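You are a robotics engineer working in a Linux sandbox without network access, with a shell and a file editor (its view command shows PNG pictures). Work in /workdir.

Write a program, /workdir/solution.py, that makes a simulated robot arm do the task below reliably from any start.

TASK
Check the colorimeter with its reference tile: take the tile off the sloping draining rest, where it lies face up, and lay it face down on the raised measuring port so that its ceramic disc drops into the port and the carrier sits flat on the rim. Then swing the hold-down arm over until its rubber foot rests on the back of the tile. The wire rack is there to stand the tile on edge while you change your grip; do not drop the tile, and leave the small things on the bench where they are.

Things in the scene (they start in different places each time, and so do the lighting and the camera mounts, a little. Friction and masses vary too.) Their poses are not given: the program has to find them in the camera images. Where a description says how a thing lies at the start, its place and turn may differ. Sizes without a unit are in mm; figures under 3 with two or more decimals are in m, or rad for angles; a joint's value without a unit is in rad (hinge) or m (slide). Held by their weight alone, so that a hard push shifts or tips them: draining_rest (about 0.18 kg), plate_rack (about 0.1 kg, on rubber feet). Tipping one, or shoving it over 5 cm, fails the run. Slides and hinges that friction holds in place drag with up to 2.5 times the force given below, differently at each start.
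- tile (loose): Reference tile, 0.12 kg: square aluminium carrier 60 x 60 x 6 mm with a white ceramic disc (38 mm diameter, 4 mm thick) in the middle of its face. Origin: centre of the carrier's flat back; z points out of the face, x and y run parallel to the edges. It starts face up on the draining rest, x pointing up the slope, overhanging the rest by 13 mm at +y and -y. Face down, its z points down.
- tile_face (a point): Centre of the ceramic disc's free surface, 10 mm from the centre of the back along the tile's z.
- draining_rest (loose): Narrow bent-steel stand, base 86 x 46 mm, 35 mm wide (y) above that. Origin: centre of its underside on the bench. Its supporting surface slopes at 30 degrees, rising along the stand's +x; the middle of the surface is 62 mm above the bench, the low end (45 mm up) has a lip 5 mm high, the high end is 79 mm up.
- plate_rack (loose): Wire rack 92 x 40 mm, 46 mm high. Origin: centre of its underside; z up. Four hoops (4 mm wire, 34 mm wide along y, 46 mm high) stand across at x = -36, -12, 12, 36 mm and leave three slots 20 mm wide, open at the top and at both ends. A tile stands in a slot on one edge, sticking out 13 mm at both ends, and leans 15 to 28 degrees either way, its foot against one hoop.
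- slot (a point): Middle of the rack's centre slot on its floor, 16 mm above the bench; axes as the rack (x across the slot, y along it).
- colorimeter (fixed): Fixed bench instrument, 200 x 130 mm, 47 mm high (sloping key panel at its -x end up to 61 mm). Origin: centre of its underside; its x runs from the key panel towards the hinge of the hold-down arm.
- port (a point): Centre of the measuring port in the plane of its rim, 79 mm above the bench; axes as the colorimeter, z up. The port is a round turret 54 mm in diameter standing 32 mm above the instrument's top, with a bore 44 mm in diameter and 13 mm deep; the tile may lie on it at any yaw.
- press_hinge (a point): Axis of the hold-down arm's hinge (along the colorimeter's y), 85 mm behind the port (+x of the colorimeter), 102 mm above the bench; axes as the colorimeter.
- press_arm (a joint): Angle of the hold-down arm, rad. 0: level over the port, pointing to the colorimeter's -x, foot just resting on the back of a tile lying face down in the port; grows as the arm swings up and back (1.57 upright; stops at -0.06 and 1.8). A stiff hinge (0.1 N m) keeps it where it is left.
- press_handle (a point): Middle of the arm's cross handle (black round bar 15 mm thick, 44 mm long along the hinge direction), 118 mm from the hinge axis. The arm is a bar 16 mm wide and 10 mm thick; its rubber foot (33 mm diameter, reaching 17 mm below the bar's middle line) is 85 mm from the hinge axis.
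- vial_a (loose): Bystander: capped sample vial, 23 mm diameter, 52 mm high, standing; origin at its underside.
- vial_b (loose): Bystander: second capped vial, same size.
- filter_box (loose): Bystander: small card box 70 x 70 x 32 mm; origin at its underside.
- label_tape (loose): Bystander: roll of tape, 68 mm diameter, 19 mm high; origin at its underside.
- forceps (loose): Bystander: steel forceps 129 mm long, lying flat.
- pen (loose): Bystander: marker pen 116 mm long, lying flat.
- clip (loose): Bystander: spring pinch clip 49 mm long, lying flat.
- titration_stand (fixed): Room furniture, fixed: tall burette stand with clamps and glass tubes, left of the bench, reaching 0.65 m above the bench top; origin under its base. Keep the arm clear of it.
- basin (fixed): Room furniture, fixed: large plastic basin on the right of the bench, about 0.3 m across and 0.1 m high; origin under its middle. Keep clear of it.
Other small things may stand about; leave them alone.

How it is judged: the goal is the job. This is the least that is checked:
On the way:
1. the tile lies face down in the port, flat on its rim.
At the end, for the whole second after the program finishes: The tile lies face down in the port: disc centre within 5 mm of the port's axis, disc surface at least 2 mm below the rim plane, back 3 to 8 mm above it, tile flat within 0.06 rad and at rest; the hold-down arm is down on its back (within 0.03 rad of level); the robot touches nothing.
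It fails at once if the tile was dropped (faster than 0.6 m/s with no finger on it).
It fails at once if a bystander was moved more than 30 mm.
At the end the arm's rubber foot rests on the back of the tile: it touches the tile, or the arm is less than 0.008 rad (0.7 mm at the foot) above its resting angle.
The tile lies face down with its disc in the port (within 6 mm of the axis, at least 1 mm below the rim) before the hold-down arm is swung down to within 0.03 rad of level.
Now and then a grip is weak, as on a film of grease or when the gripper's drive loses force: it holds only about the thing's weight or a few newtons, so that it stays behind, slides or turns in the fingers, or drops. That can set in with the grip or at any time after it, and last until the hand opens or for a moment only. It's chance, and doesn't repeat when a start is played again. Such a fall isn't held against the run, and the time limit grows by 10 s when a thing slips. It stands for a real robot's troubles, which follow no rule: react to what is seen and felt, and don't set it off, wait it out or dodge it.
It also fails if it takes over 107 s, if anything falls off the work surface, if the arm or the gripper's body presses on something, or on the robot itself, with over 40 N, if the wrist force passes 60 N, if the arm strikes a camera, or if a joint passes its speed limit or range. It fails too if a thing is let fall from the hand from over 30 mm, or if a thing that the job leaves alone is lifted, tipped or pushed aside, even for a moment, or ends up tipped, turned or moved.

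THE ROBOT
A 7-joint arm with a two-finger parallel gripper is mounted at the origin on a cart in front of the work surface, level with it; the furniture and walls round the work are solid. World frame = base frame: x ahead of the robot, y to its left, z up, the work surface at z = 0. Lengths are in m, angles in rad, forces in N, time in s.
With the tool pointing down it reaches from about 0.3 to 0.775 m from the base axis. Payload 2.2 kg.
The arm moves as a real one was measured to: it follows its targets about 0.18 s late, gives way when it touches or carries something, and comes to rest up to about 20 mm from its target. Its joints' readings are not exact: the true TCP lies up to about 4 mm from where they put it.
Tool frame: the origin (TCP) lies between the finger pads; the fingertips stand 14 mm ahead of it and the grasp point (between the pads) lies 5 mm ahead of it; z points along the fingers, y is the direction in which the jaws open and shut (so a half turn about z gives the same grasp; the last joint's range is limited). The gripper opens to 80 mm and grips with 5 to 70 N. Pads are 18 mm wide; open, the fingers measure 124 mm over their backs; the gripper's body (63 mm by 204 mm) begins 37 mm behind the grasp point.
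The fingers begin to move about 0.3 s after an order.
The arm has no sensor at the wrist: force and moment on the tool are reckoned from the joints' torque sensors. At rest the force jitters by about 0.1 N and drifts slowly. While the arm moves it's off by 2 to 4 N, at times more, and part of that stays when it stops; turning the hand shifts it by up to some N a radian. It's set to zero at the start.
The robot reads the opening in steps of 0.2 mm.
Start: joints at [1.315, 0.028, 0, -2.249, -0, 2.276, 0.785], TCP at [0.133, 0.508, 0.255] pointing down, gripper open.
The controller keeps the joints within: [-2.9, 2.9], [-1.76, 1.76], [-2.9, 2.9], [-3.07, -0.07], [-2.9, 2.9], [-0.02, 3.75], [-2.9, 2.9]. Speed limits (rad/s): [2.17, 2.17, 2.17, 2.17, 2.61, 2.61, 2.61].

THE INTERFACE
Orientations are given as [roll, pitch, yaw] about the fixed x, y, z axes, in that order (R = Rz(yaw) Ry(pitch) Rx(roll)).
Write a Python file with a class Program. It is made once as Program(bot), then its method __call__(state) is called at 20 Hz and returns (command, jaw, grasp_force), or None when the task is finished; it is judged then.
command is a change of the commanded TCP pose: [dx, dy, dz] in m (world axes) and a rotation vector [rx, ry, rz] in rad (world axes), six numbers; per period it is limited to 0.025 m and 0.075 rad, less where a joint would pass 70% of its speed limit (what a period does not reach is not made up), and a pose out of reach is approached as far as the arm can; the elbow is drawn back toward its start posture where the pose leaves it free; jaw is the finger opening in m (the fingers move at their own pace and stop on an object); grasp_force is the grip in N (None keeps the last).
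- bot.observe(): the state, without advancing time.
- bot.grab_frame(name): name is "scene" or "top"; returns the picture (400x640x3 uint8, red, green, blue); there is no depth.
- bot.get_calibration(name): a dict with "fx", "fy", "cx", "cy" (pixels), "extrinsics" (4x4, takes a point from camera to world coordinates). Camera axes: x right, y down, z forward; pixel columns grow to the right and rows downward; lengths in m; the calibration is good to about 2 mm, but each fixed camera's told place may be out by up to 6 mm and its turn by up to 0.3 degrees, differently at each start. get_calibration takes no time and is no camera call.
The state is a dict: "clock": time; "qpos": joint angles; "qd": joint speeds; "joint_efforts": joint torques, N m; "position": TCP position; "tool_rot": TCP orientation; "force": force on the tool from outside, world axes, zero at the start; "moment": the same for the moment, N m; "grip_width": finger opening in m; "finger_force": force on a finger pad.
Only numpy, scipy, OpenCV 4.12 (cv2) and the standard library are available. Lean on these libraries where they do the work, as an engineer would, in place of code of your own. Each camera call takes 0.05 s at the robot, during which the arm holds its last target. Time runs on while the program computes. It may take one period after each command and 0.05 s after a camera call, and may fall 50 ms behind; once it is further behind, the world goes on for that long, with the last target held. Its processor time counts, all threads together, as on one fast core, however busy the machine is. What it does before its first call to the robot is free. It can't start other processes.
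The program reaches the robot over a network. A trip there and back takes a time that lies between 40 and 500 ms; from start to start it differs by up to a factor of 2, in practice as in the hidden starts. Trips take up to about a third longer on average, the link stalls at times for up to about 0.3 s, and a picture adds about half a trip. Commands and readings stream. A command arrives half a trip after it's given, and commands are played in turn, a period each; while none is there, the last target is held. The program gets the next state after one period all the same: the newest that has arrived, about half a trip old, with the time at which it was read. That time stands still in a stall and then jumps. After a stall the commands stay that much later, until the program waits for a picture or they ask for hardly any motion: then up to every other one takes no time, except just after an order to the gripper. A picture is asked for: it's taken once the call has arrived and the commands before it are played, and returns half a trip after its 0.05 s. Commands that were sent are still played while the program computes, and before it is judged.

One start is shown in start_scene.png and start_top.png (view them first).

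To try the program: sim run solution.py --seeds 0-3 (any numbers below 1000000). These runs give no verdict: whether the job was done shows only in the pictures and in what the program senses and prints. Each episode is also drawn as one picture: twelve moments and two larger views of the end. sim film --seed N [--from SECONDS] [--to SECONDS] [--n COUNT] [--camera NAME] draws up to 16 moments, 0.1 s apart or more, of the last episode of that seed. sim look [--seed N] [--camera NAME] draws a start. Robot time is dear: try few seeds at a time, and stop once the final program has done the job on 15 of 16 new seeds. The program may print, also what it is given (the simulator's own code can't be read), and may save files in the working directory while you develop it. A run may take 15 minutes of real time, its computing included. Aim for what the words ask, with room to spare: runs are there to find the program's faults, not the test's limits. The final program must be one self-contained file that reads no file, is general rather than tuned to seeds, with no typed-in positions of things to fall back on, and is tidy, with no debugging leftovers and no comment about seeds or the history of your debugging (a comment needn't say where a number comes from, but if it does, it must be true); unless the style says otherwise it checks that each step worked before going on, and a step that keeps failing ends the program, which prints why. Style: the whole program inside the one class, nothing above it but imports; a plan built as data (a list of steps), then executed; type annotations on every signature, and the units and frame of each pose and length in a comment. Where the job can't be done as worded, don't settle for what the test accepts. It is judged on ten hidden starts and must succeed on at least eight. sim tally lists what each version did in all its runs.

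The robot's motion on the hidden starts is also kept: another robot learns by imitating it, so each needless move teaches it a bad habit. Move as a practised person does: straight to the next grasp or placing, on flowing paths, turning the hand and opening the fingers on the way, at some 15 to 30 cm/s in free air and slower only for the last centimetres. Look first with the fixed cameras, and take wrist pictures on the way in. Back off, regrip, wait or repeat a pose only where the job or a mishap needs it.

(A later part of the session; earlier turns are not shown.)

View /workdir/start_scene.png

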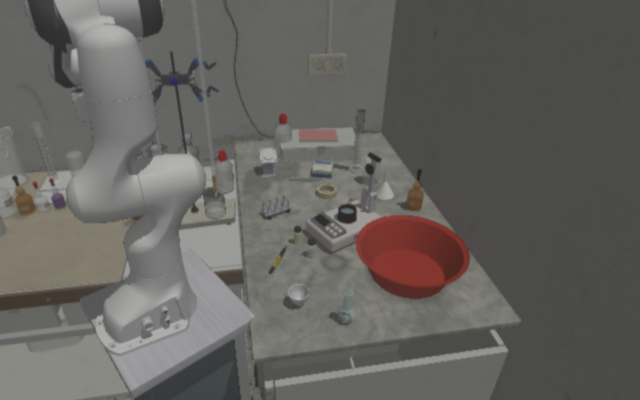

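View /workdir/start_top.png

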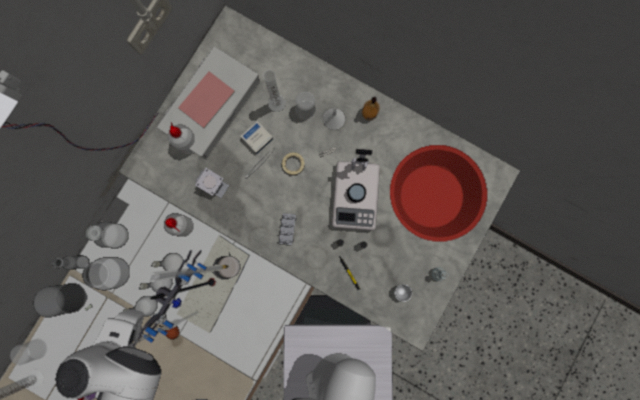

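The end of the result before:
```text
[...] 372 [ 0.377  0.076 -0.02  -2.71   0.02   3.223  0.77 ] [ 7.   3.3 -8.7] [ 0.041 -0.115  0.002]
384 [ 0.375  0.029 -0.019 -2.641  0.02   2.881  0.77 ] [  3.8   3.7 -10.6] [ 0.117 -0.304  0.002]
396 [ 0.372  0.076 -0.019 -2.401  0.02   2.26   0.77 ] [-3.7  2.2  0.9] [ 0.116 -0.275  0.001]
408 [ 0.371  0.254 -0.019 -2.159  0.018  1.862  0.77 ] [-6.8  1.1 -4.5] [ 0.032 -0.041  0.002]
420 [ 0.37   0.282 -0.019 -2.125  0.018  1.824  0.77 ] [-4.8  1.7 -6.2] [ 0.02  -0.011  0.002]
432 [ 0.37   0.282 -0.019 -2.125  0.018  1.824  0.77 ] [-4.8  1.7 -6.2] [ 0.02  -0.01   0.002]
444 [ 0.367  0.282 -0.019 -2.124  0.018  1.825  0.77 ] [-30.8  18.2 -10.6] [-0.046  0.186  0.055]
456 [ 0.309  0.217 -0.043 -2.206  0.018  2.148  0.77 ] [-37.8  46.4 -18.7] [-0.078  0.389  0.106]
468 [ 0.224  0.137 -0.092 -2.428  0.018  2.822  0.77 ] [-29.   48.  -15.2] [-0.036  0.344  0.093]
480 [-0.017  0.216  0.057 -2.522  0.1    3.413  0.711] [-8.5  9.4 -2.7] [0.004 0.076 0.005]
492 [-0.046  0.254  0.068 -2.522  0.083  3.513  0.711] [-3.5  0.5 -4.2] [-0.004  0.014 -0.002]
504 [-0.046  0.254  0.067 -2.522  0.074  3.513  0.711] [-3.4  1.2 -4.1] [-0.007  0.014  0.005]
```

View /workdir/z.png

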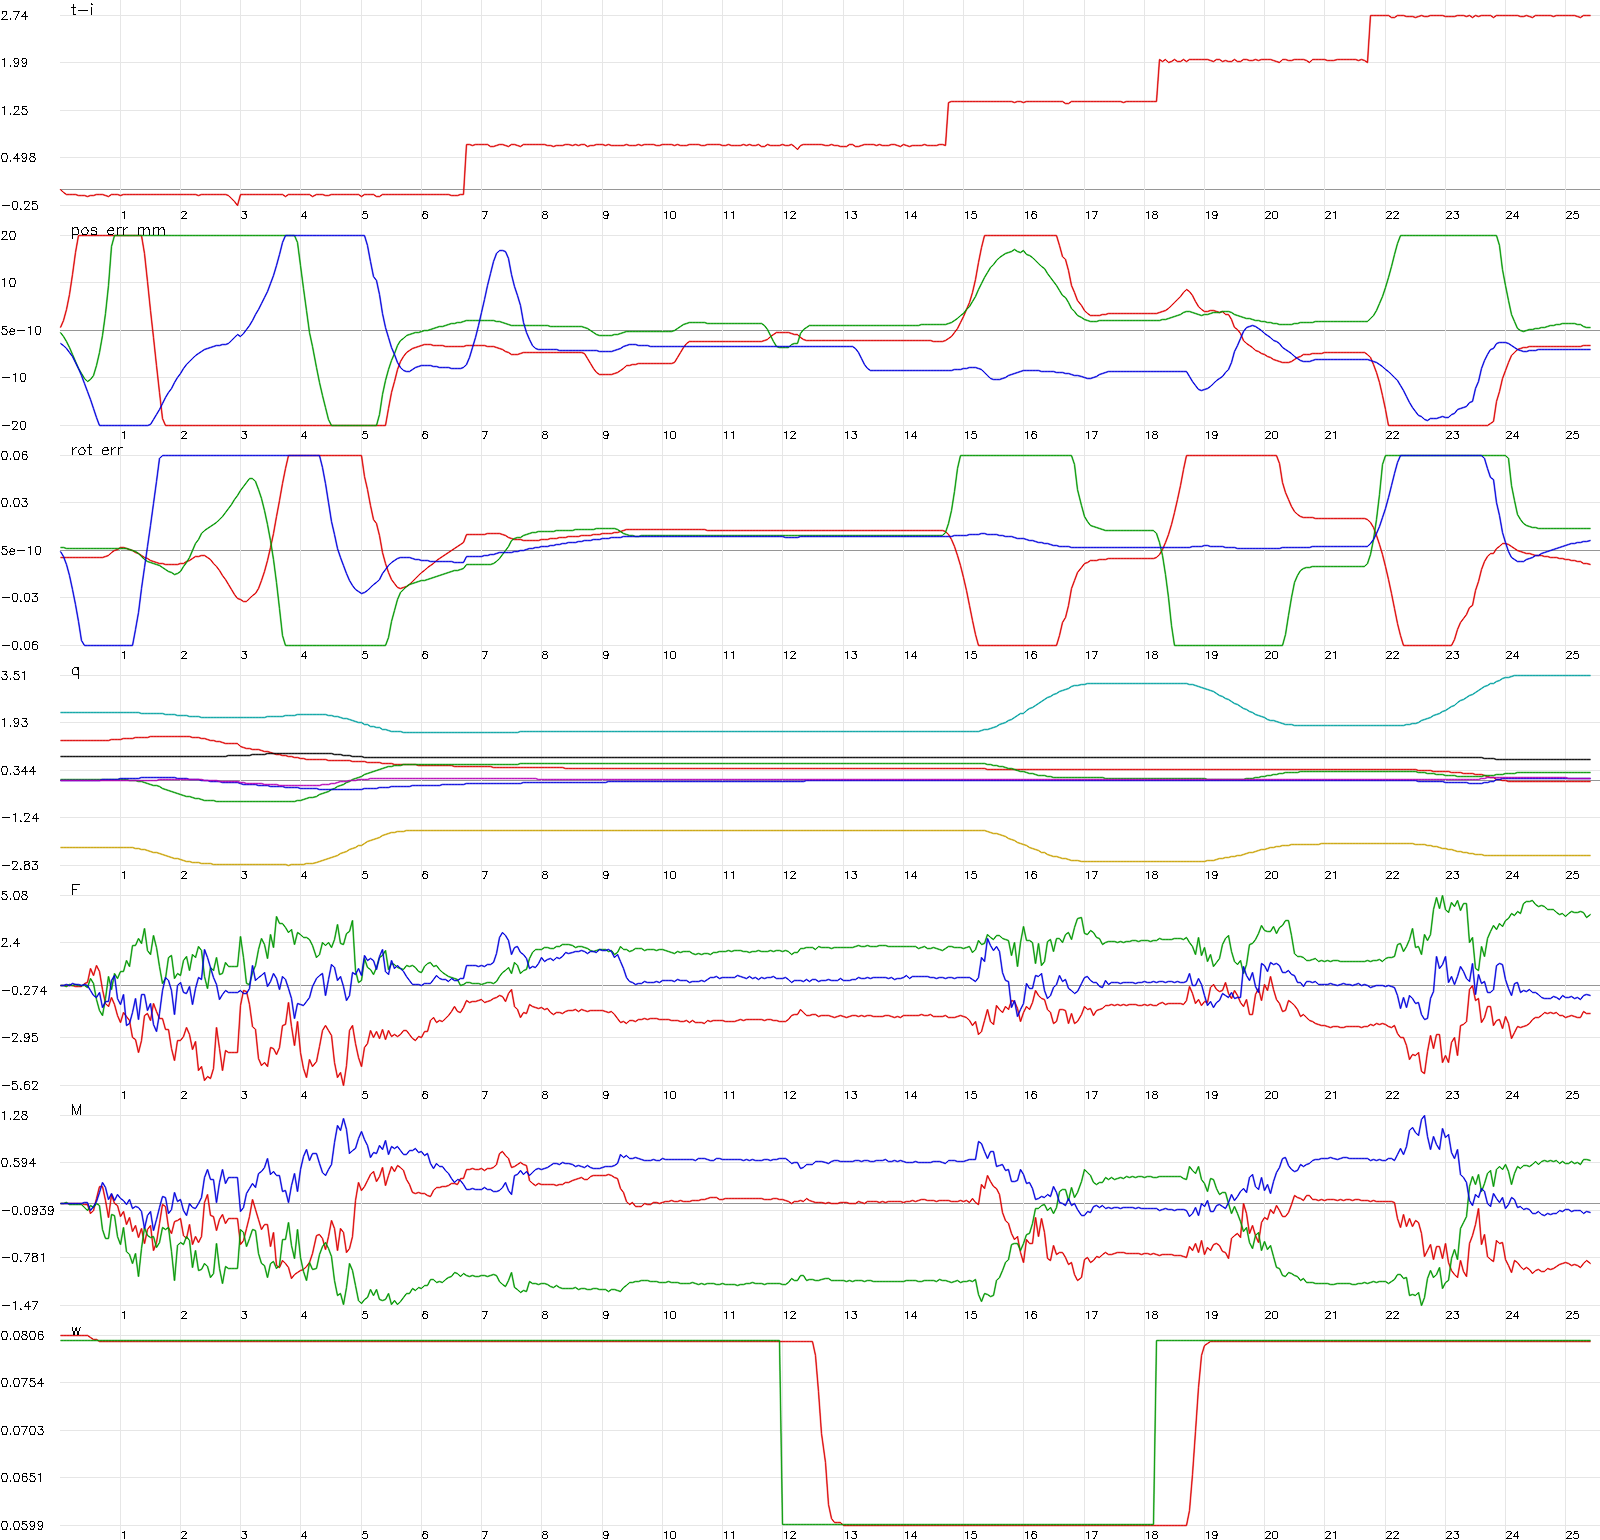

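```bash
cd /workdir; cat > t6.py <<'E'
from common import *; from kin import *
d=pickle.load(open('data/exp1.pkl','rb'));L=d['log']
t=np.array([l[0]['clock'] for l in L]);g=lambda k:np.array([l[0][k] for l in L]);pc=np.array([l[1] for l in L]);Rc=np.array([l[2] for l in L])
Q=g('qpos')
def emu(k,w):
    q=Q0.copy();o=[]
    for p,R in zip(pc,Rc):
        for i in range(3):
            F=fk(q);J=jac(F);e=np.r_[p-F[7,:3,3],Ro.from_matrix(R@F[7,:3,:3].T).as_rotvec()]
            Ji=J.T@np.linalg.inv(J@J.T+1e-4*np.eye(6)); q=q+Ji@e+(k if i==0 else 0)*(np.eye(7)-Ji@J)@(w*(Q0-q))
        o.append(q)
    return np.array(o)
sh=9
for w in ([0,1,1,1,1,1,1],[0,0,1,0,0,0,0],[0,1,1,1,1,1,0],[0,1,1,1,0,0,0]):
  for k in (.02,.03,.04,.05,.06,.08):
    qd=emu(k,np.array(w)); e=(qd[:-sh]-Q[sh:]); print(w,k,e[:430].std(0).round(4),e[430:].std(0).round(3))
qd=emu(.05,np.array([0,1,1,1,1,1,0]));e=np.clip(qd[:-sh]-Q[sh:],-.03,.03);i=np.arange(len(e))*.05
plot([('e%d'%(j+1),i,np.c_[e[:,j],np.clip(np.gradient(Q[sh:,j])*5,-.003,.003)]) for j in range(7)],'z.png')
E
python3 t6.py
```

View /workdir/z.png

```text
[0, 1, 1, 1, 1, 1, 1] 0.02 [0.0155 0.0428 0.0146 0.0417 0.0165 0.0235 0.0186] [0.014 0.02  0.014 0.02  0.016 0.015 0.018]
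[0, 1, 1, 1, 1, 1, 1] 0.03 [0.0136 0.0427 0.0099 0.0416 0.0166 0.0234 0.0171] [0.01  0.02  0.012 0.02  0.017 0.015 0.018]
[0, 1, 1, 1, 1, 1, 1] 0.04 [0.0247 0.0426 0.0235 0.0416 0.0189 0.0233 0.0171] [0.012 0.02  0.016 0.02  0.02  0.015 0.02 ]
[0, 1, 1, 1, 1, 1, 1] 0.05 [0.0343 0.0427 0.0339 0.0415 0.0214 0.0233 0.0177] [0.015 0.02  0.02  0.02  0.022 0.015 0.022]
[0, 1, 1, 1, 1, 1, 1] 0.06 [0.0418 0.0427 0.0418 0.0415 0.0238 0.0233 0.0187] [0.018 0.02  0.024 0.02  0.024 0.015 0.023]
[0, 1, 1, 1, 1, 1, 1] 0.08 [0.0527 0.0428 0.0527 0.0415 0.0276 0.0234 0.0206] [0.023 0.02  0.03  0.02  0.027 0.015 0.026]
[0, 0, 1, 0, 0, 0, 0] 0.02 [0.0321 0.0431 0.0365 0.0417 0.0213 0.0236 0.0223] [0.032 0.021 0.034 0.021 0.021 0.015 0.023]
[0, 0, 1, 0, 0, 0, 0] 0.03 [0.0174 0.0427 0.0192 0.0417 0.0169 0.0234 0.0195] [0.017 0.02  0.018 0.02  0.015 0.015 0.018]
[0, 0, 1, 0, 0, 0, 0] 0.04 [0.0094 0.0424 0.0102 0.0416 0.0153 0.0233 0.0179] [0.011 0.02  0.012 0.02  0.014 0.015 0.016]
[0, 0, 1, 0, 0, 0, 0] 0.05 [0.0128 0.0423 0.0141 0.0416 0.0152 0.0232 0.017 ] [0.009 0.02  0.01  0.02  0.013 0.015 0.015]
[0, 0, 1, 0, 0, 0, 0] 0.06 [0.0198 0.0423 0.0216 0.0416 0.016  0.0232 0.0165] [0.008 0.02  0.01  0.02  0.013 0.015 0.015]
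[0, 0, 1, 0, 0, 0, 0] 0.08 [0.0318 0.0423 0.0342 0.0415 0.0182 0.0231 0.0165] [0.011 0.02  0.014 0.02  0.015 0.015 0.016]
[0, 1, 1, 1, 1, 1, 0] 0.02 [0.0182 0.0429 0.019  0.0417 0.0172 0.0235 0.0194] [0.017 0.02  0.018 0.02  0.016 0.015 0.018]
[0, 1, 1, 1, 1, 1, 0] 0.03 [0.0103 0.0426 0.0073 0.0416 0.0161 0.0234 0.0175] [0.01  0.02  0.011 0.02  0.015 0.015 0.017]
[0, 1, 1, 1, 1, 1, 0] 0.04 [0.0198 0.0426 0.0189 0.0416 0.0175 0.0233 0.0169] [0.009 0.02  0.012 0.02  0.016 0.015 0.018]
[0, 1, 1, 1, 1, 1, 0] 0.05 [0.0293 0.0426 0.0294 0.0415 0.0197 0.0233 0.0172] [0.011 0.02  0.015 0.02  0.018 0.015 0.019]
[0, 1, 1, 1, 1, 1, 0] 0.06 [0.037  0.0426 0.0375 0.0415 0.0218 0.0233 0.0178] [0.014 0.02  0.019 0.02  0.02  0.015 0.02 ]
[0, 1, 1, 1, 1, 1, 0] 0.08 [0.0484 0.0427 0.0489 0.0415 0.0255 0.0233 0.0194] [0.019 0.02  0.025 0.02  0.023 0.015 0.022]
[0, 1, 1, 1, 0, 0, 0] 0.02 [0.0253 0.043  0.0283 0.0417 0.0189 0.0236 0.0208] [0.026 0.021 0.028 0.02  0.019 0.015 0.021]
[0, 1, 1, 1, 0, 0, 0] 0.03 [0.011  0.0426 0.0112 0.0417 0.0159 0.0234 0.0184] [0.016 0.02  0.017 0.02  0.015 0.015 0.017]
[0, 1, 1, 1, 0, 0, 0] 0.04 [0.0112 0.0425 0.011  0.0416 0.0156 0.0233 0.0172] [0.011 0.02  0.012 0.02  0.014 0.015 0.016]
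[0, 1, 1, 1, 0, 0, 0] 0.05 [0.0195 0.0424 0.0203 0.0416 0.0166 0.0232 0.0167] [0.009 0.02  0.01  0.02  0.013 0.015 0.015]
[0, 1, 1, 1, 0, 0, 0] 0.06 [0.0272 0.0424 0.0285 0.0416 0.0181 0.0232 0.0166] [0.008 0.02  0.01  0.02  0.013 0.015 0.015]
[0, 1, 1, 1, 0, 0, 0] 0.08 [0.0391 0.0425 0.0407 0.0415 0.0211 0.0232 0.0173] [0.011 0.02  0.014 0.02  0.015 0.015 0.016]
```

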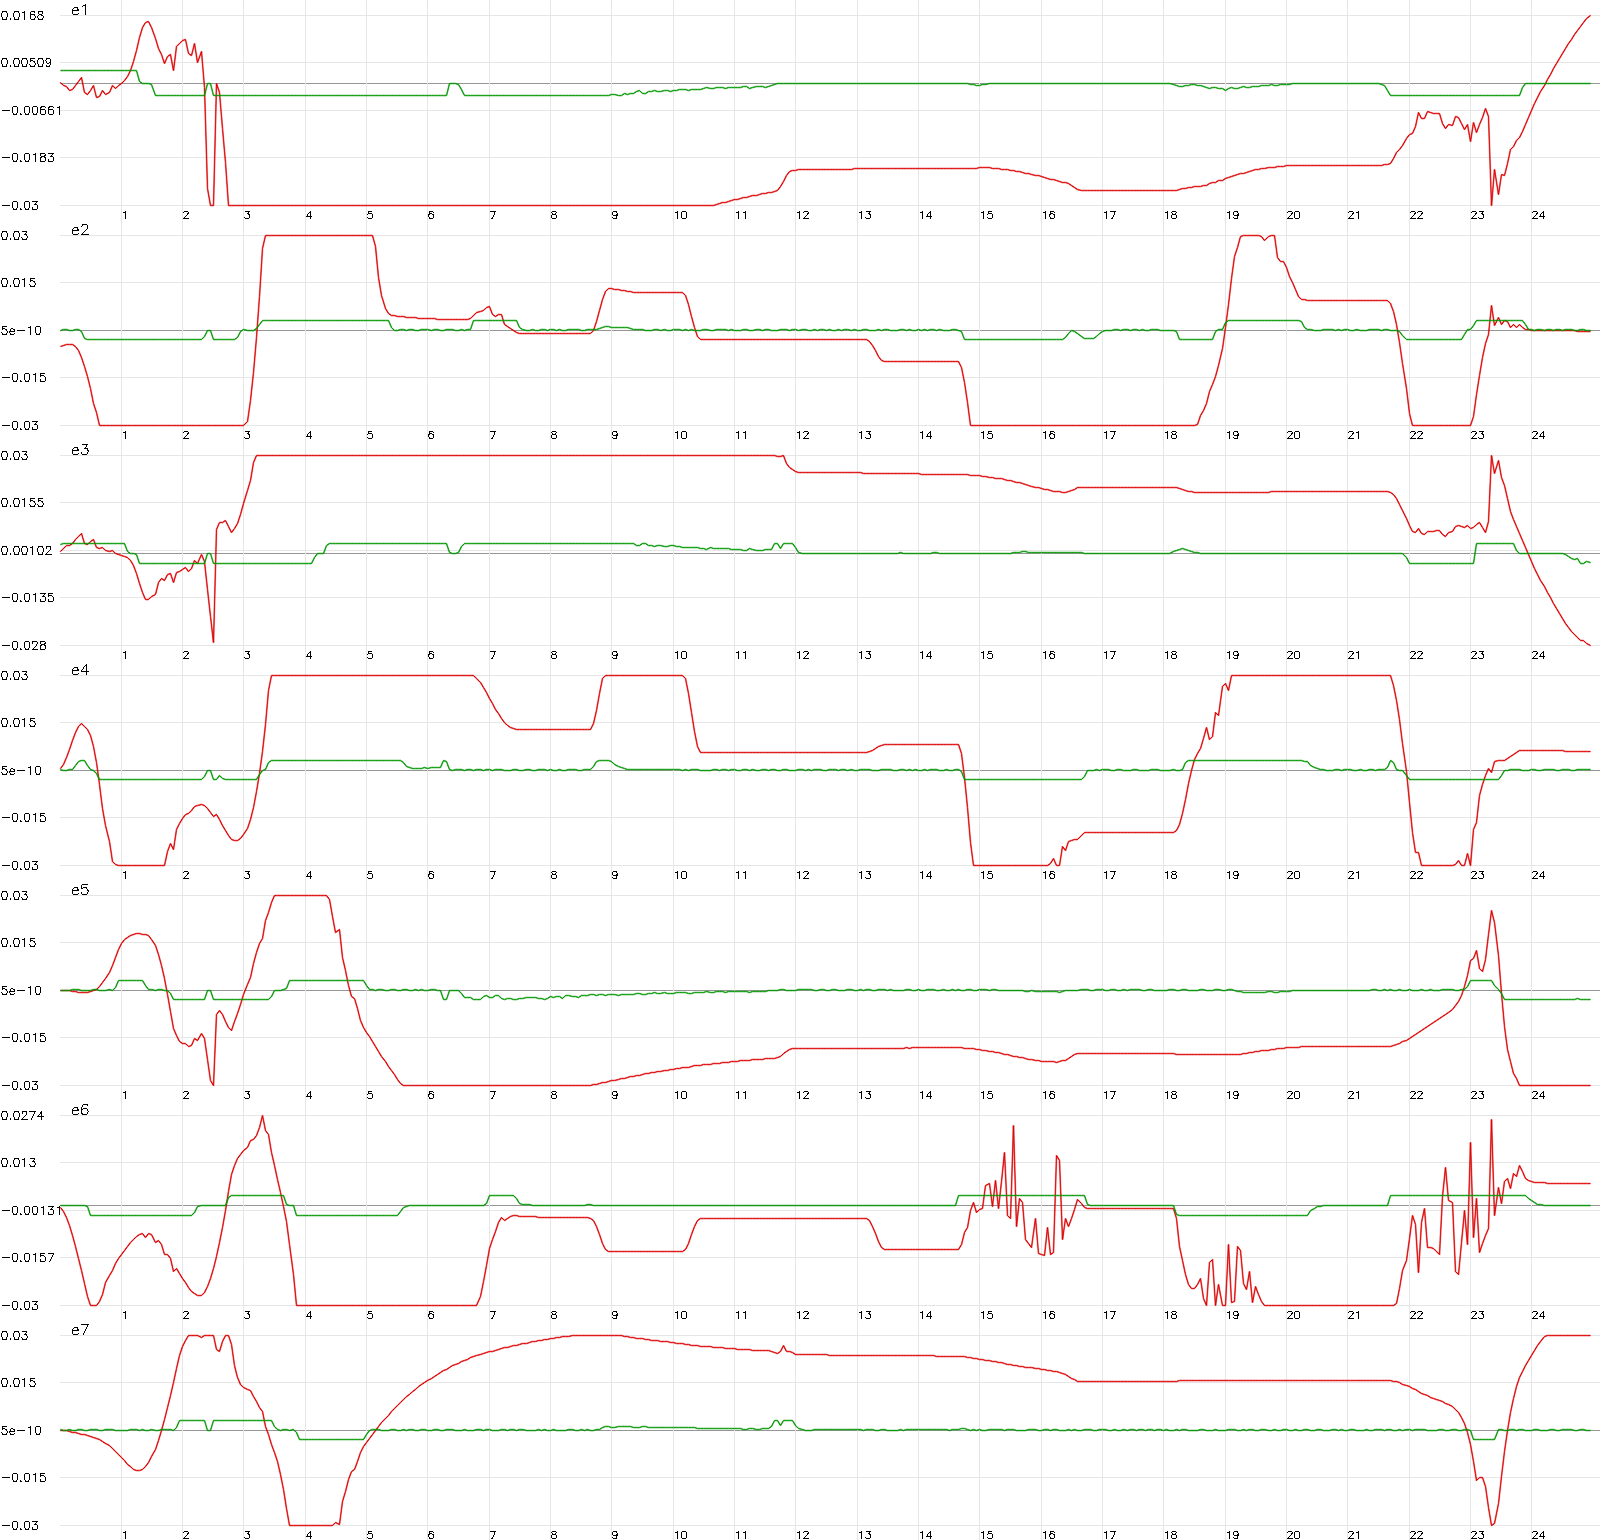

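```bash
cd /workdir; cat > t7.py <<'E'
from common import *; from kin import *
d=pickle.load(open('data/exp1.pkl','rb'));L=d['log']
t=np.array([l[0]['clock'] for l in L]);g=lambda k:np.array([l[0][k] for l in L]);pc=np.array([l[1] for l in L]);Rc=np.array([l[2] for l in L])
Q=g('qpos');QD=g('qd')
def emu(k,w):
    q=Q0.copy();o=[]
    for p,R in zip(pc,Rc):
        for i in range(3):
            F=fk(q);J=jac(F);e=np.r_[p-F[7,:3,3],Ro.from_matrix(R@F[7,:3,:3].T).as_rotvec()]
            Ji=J.T@np.linalg.inv(J@J.T+1e-4*np.eye(6)); q=q+Ji@e+(k if i==0 else 0)*(np.eye(7)-Ji@J)@(w*(Q0-q))
        o.append(q)
    return np.array(o)
qd=emu(.03,np.array([0,1,1,1,1,1,0]))
sh=5
for L_ in (.107,):
  tau=[];tau2=[]
  for a,b,v in zip(qd[:-sh],Q[sh:],QD[sh:]):
    J=jac(fk(b,L_));K=J.T@np.diag([750]*3+[15]*3)@J+np.diag([40,30,50,25,35,25,10]);Dm=J.T@np.diag([37]*3+[2]*3)@J+np.diag([4,6,5,5,3,2,1])
    tau.append(K@(a-b)-Dm@v)
tau=np.array(tau);i=np.arange(len(tau))*.05
plot([('tau%d'%(j+1),i,np.c_[np.clip(tau[:,j],-5,5),np.clip(np.gradient(Q[sh:,j])*2000,-1,1)]) for j in range(7)],'z.png')
E
python3 t7.py
```

View /workdir/z.png

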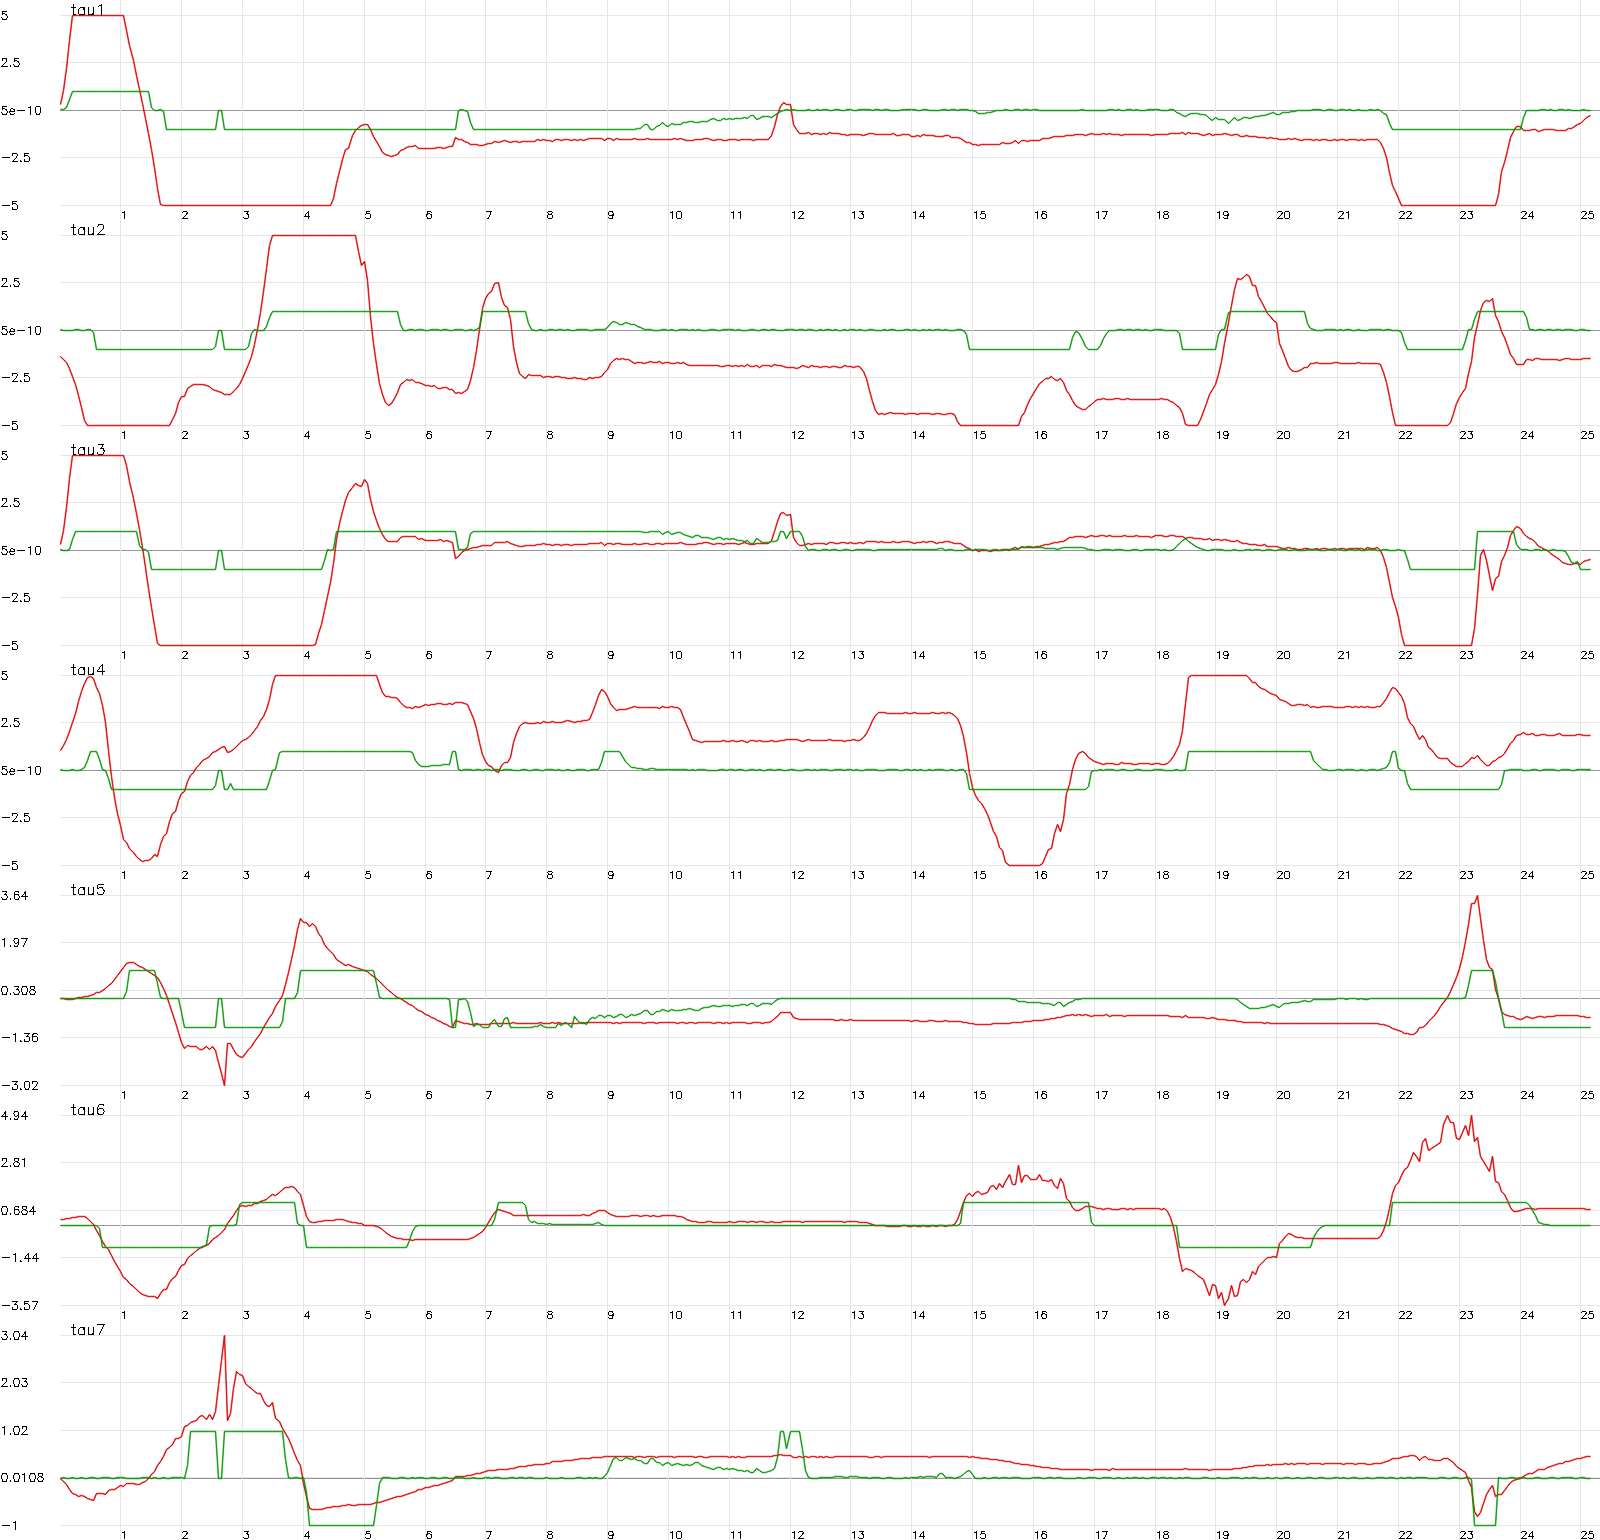

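```bash
cd /workdir; cat > t8.py <<'E'
from common import *; from kin import *; from t1 import crop
d=pickle.load(open('data/exp1.pkl','rb'))
rows=[]
for pics,st in [d['pics'][i] for i in (1,2,3,4)]:
    F=fk(st['qpos'])[7]; r=[]
    for n in ('top','scene'):
        c=d['cal'][n]; uv=proj(c,F[:3,3]-.05*F[:3,2]); im=crop(pics[n],uv,60,7)
        r.append(np.clip(im*1.25,0,255).astype(np.uint8))
    rows.append(np.hstack(r))
cv2.imwrite('z0.png',np.vstack(rows[:2])[...,::-1]);cv2.imwrite('z1.png',np.vstack(rows[2:])[...,::-1])
E
python3 t8.py
```

View /workdir/z0.png

View /workdir/z1.png

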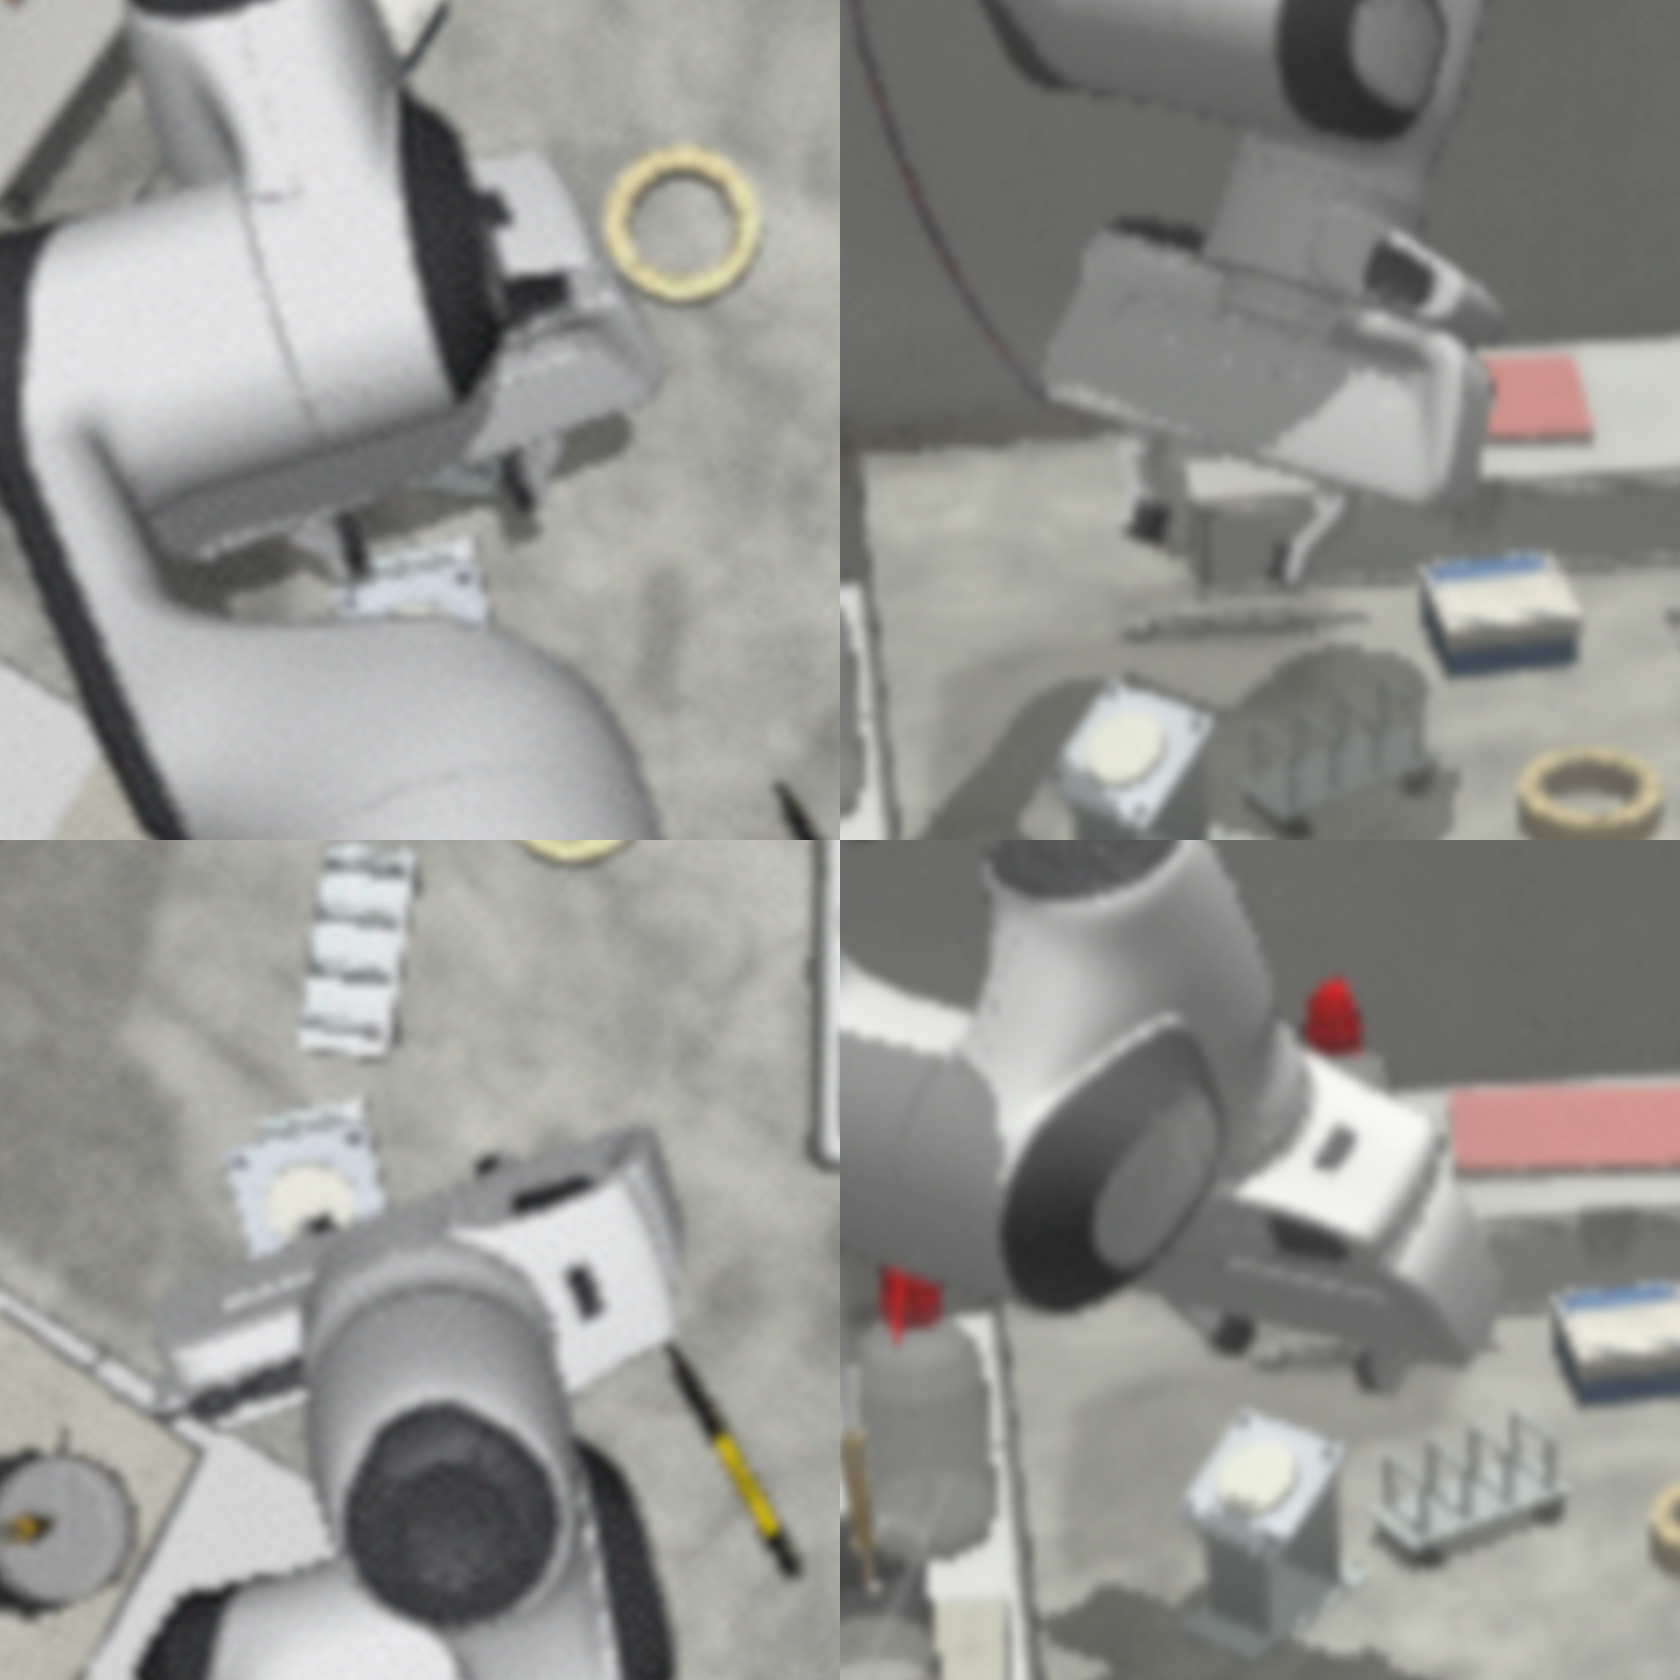

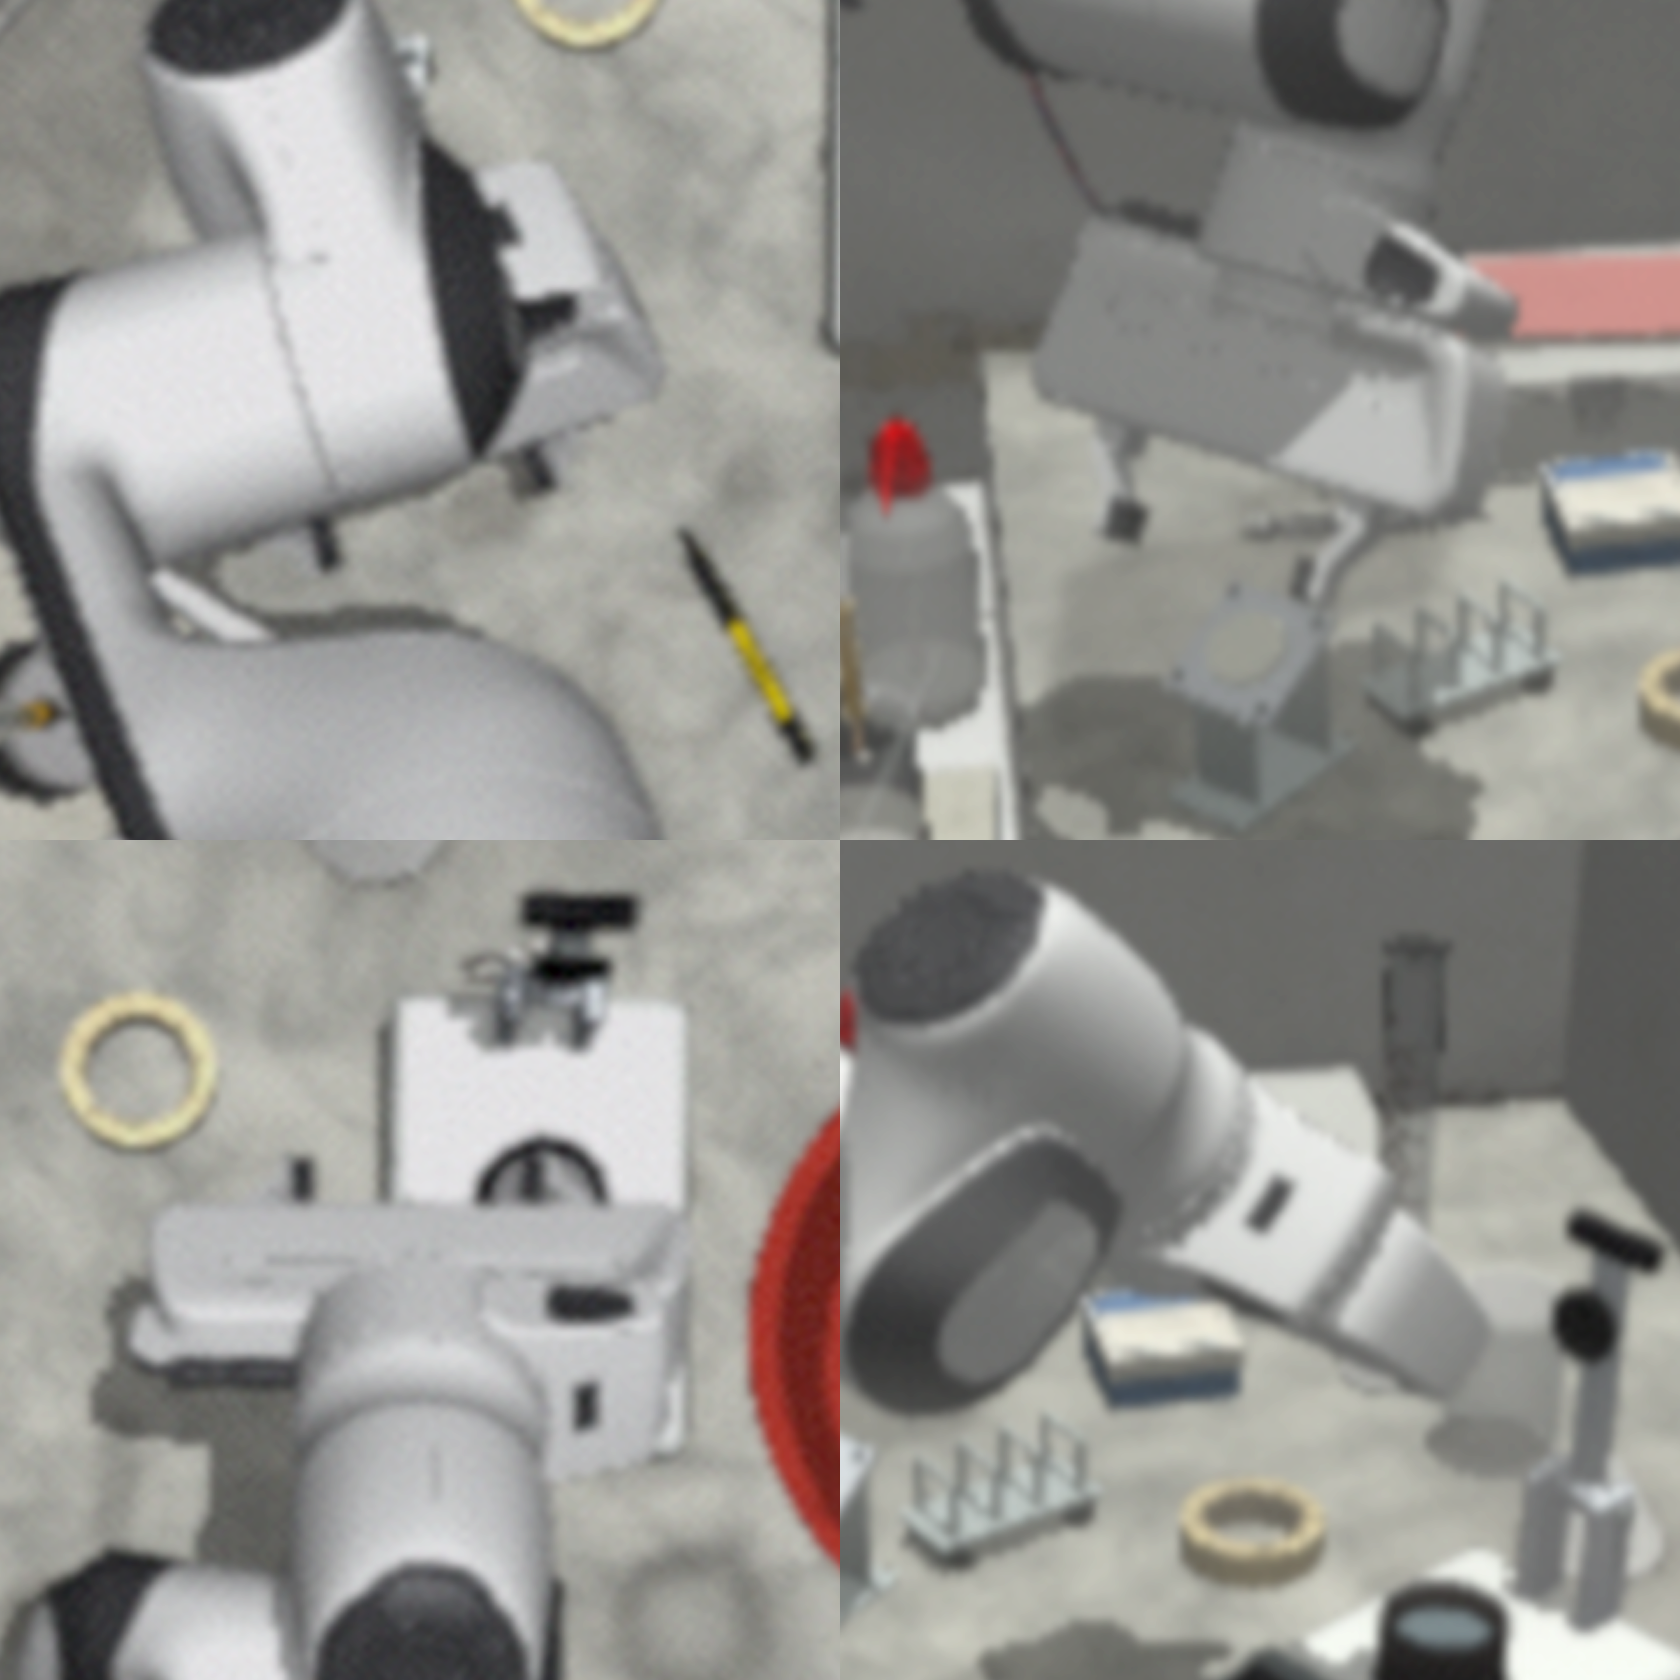

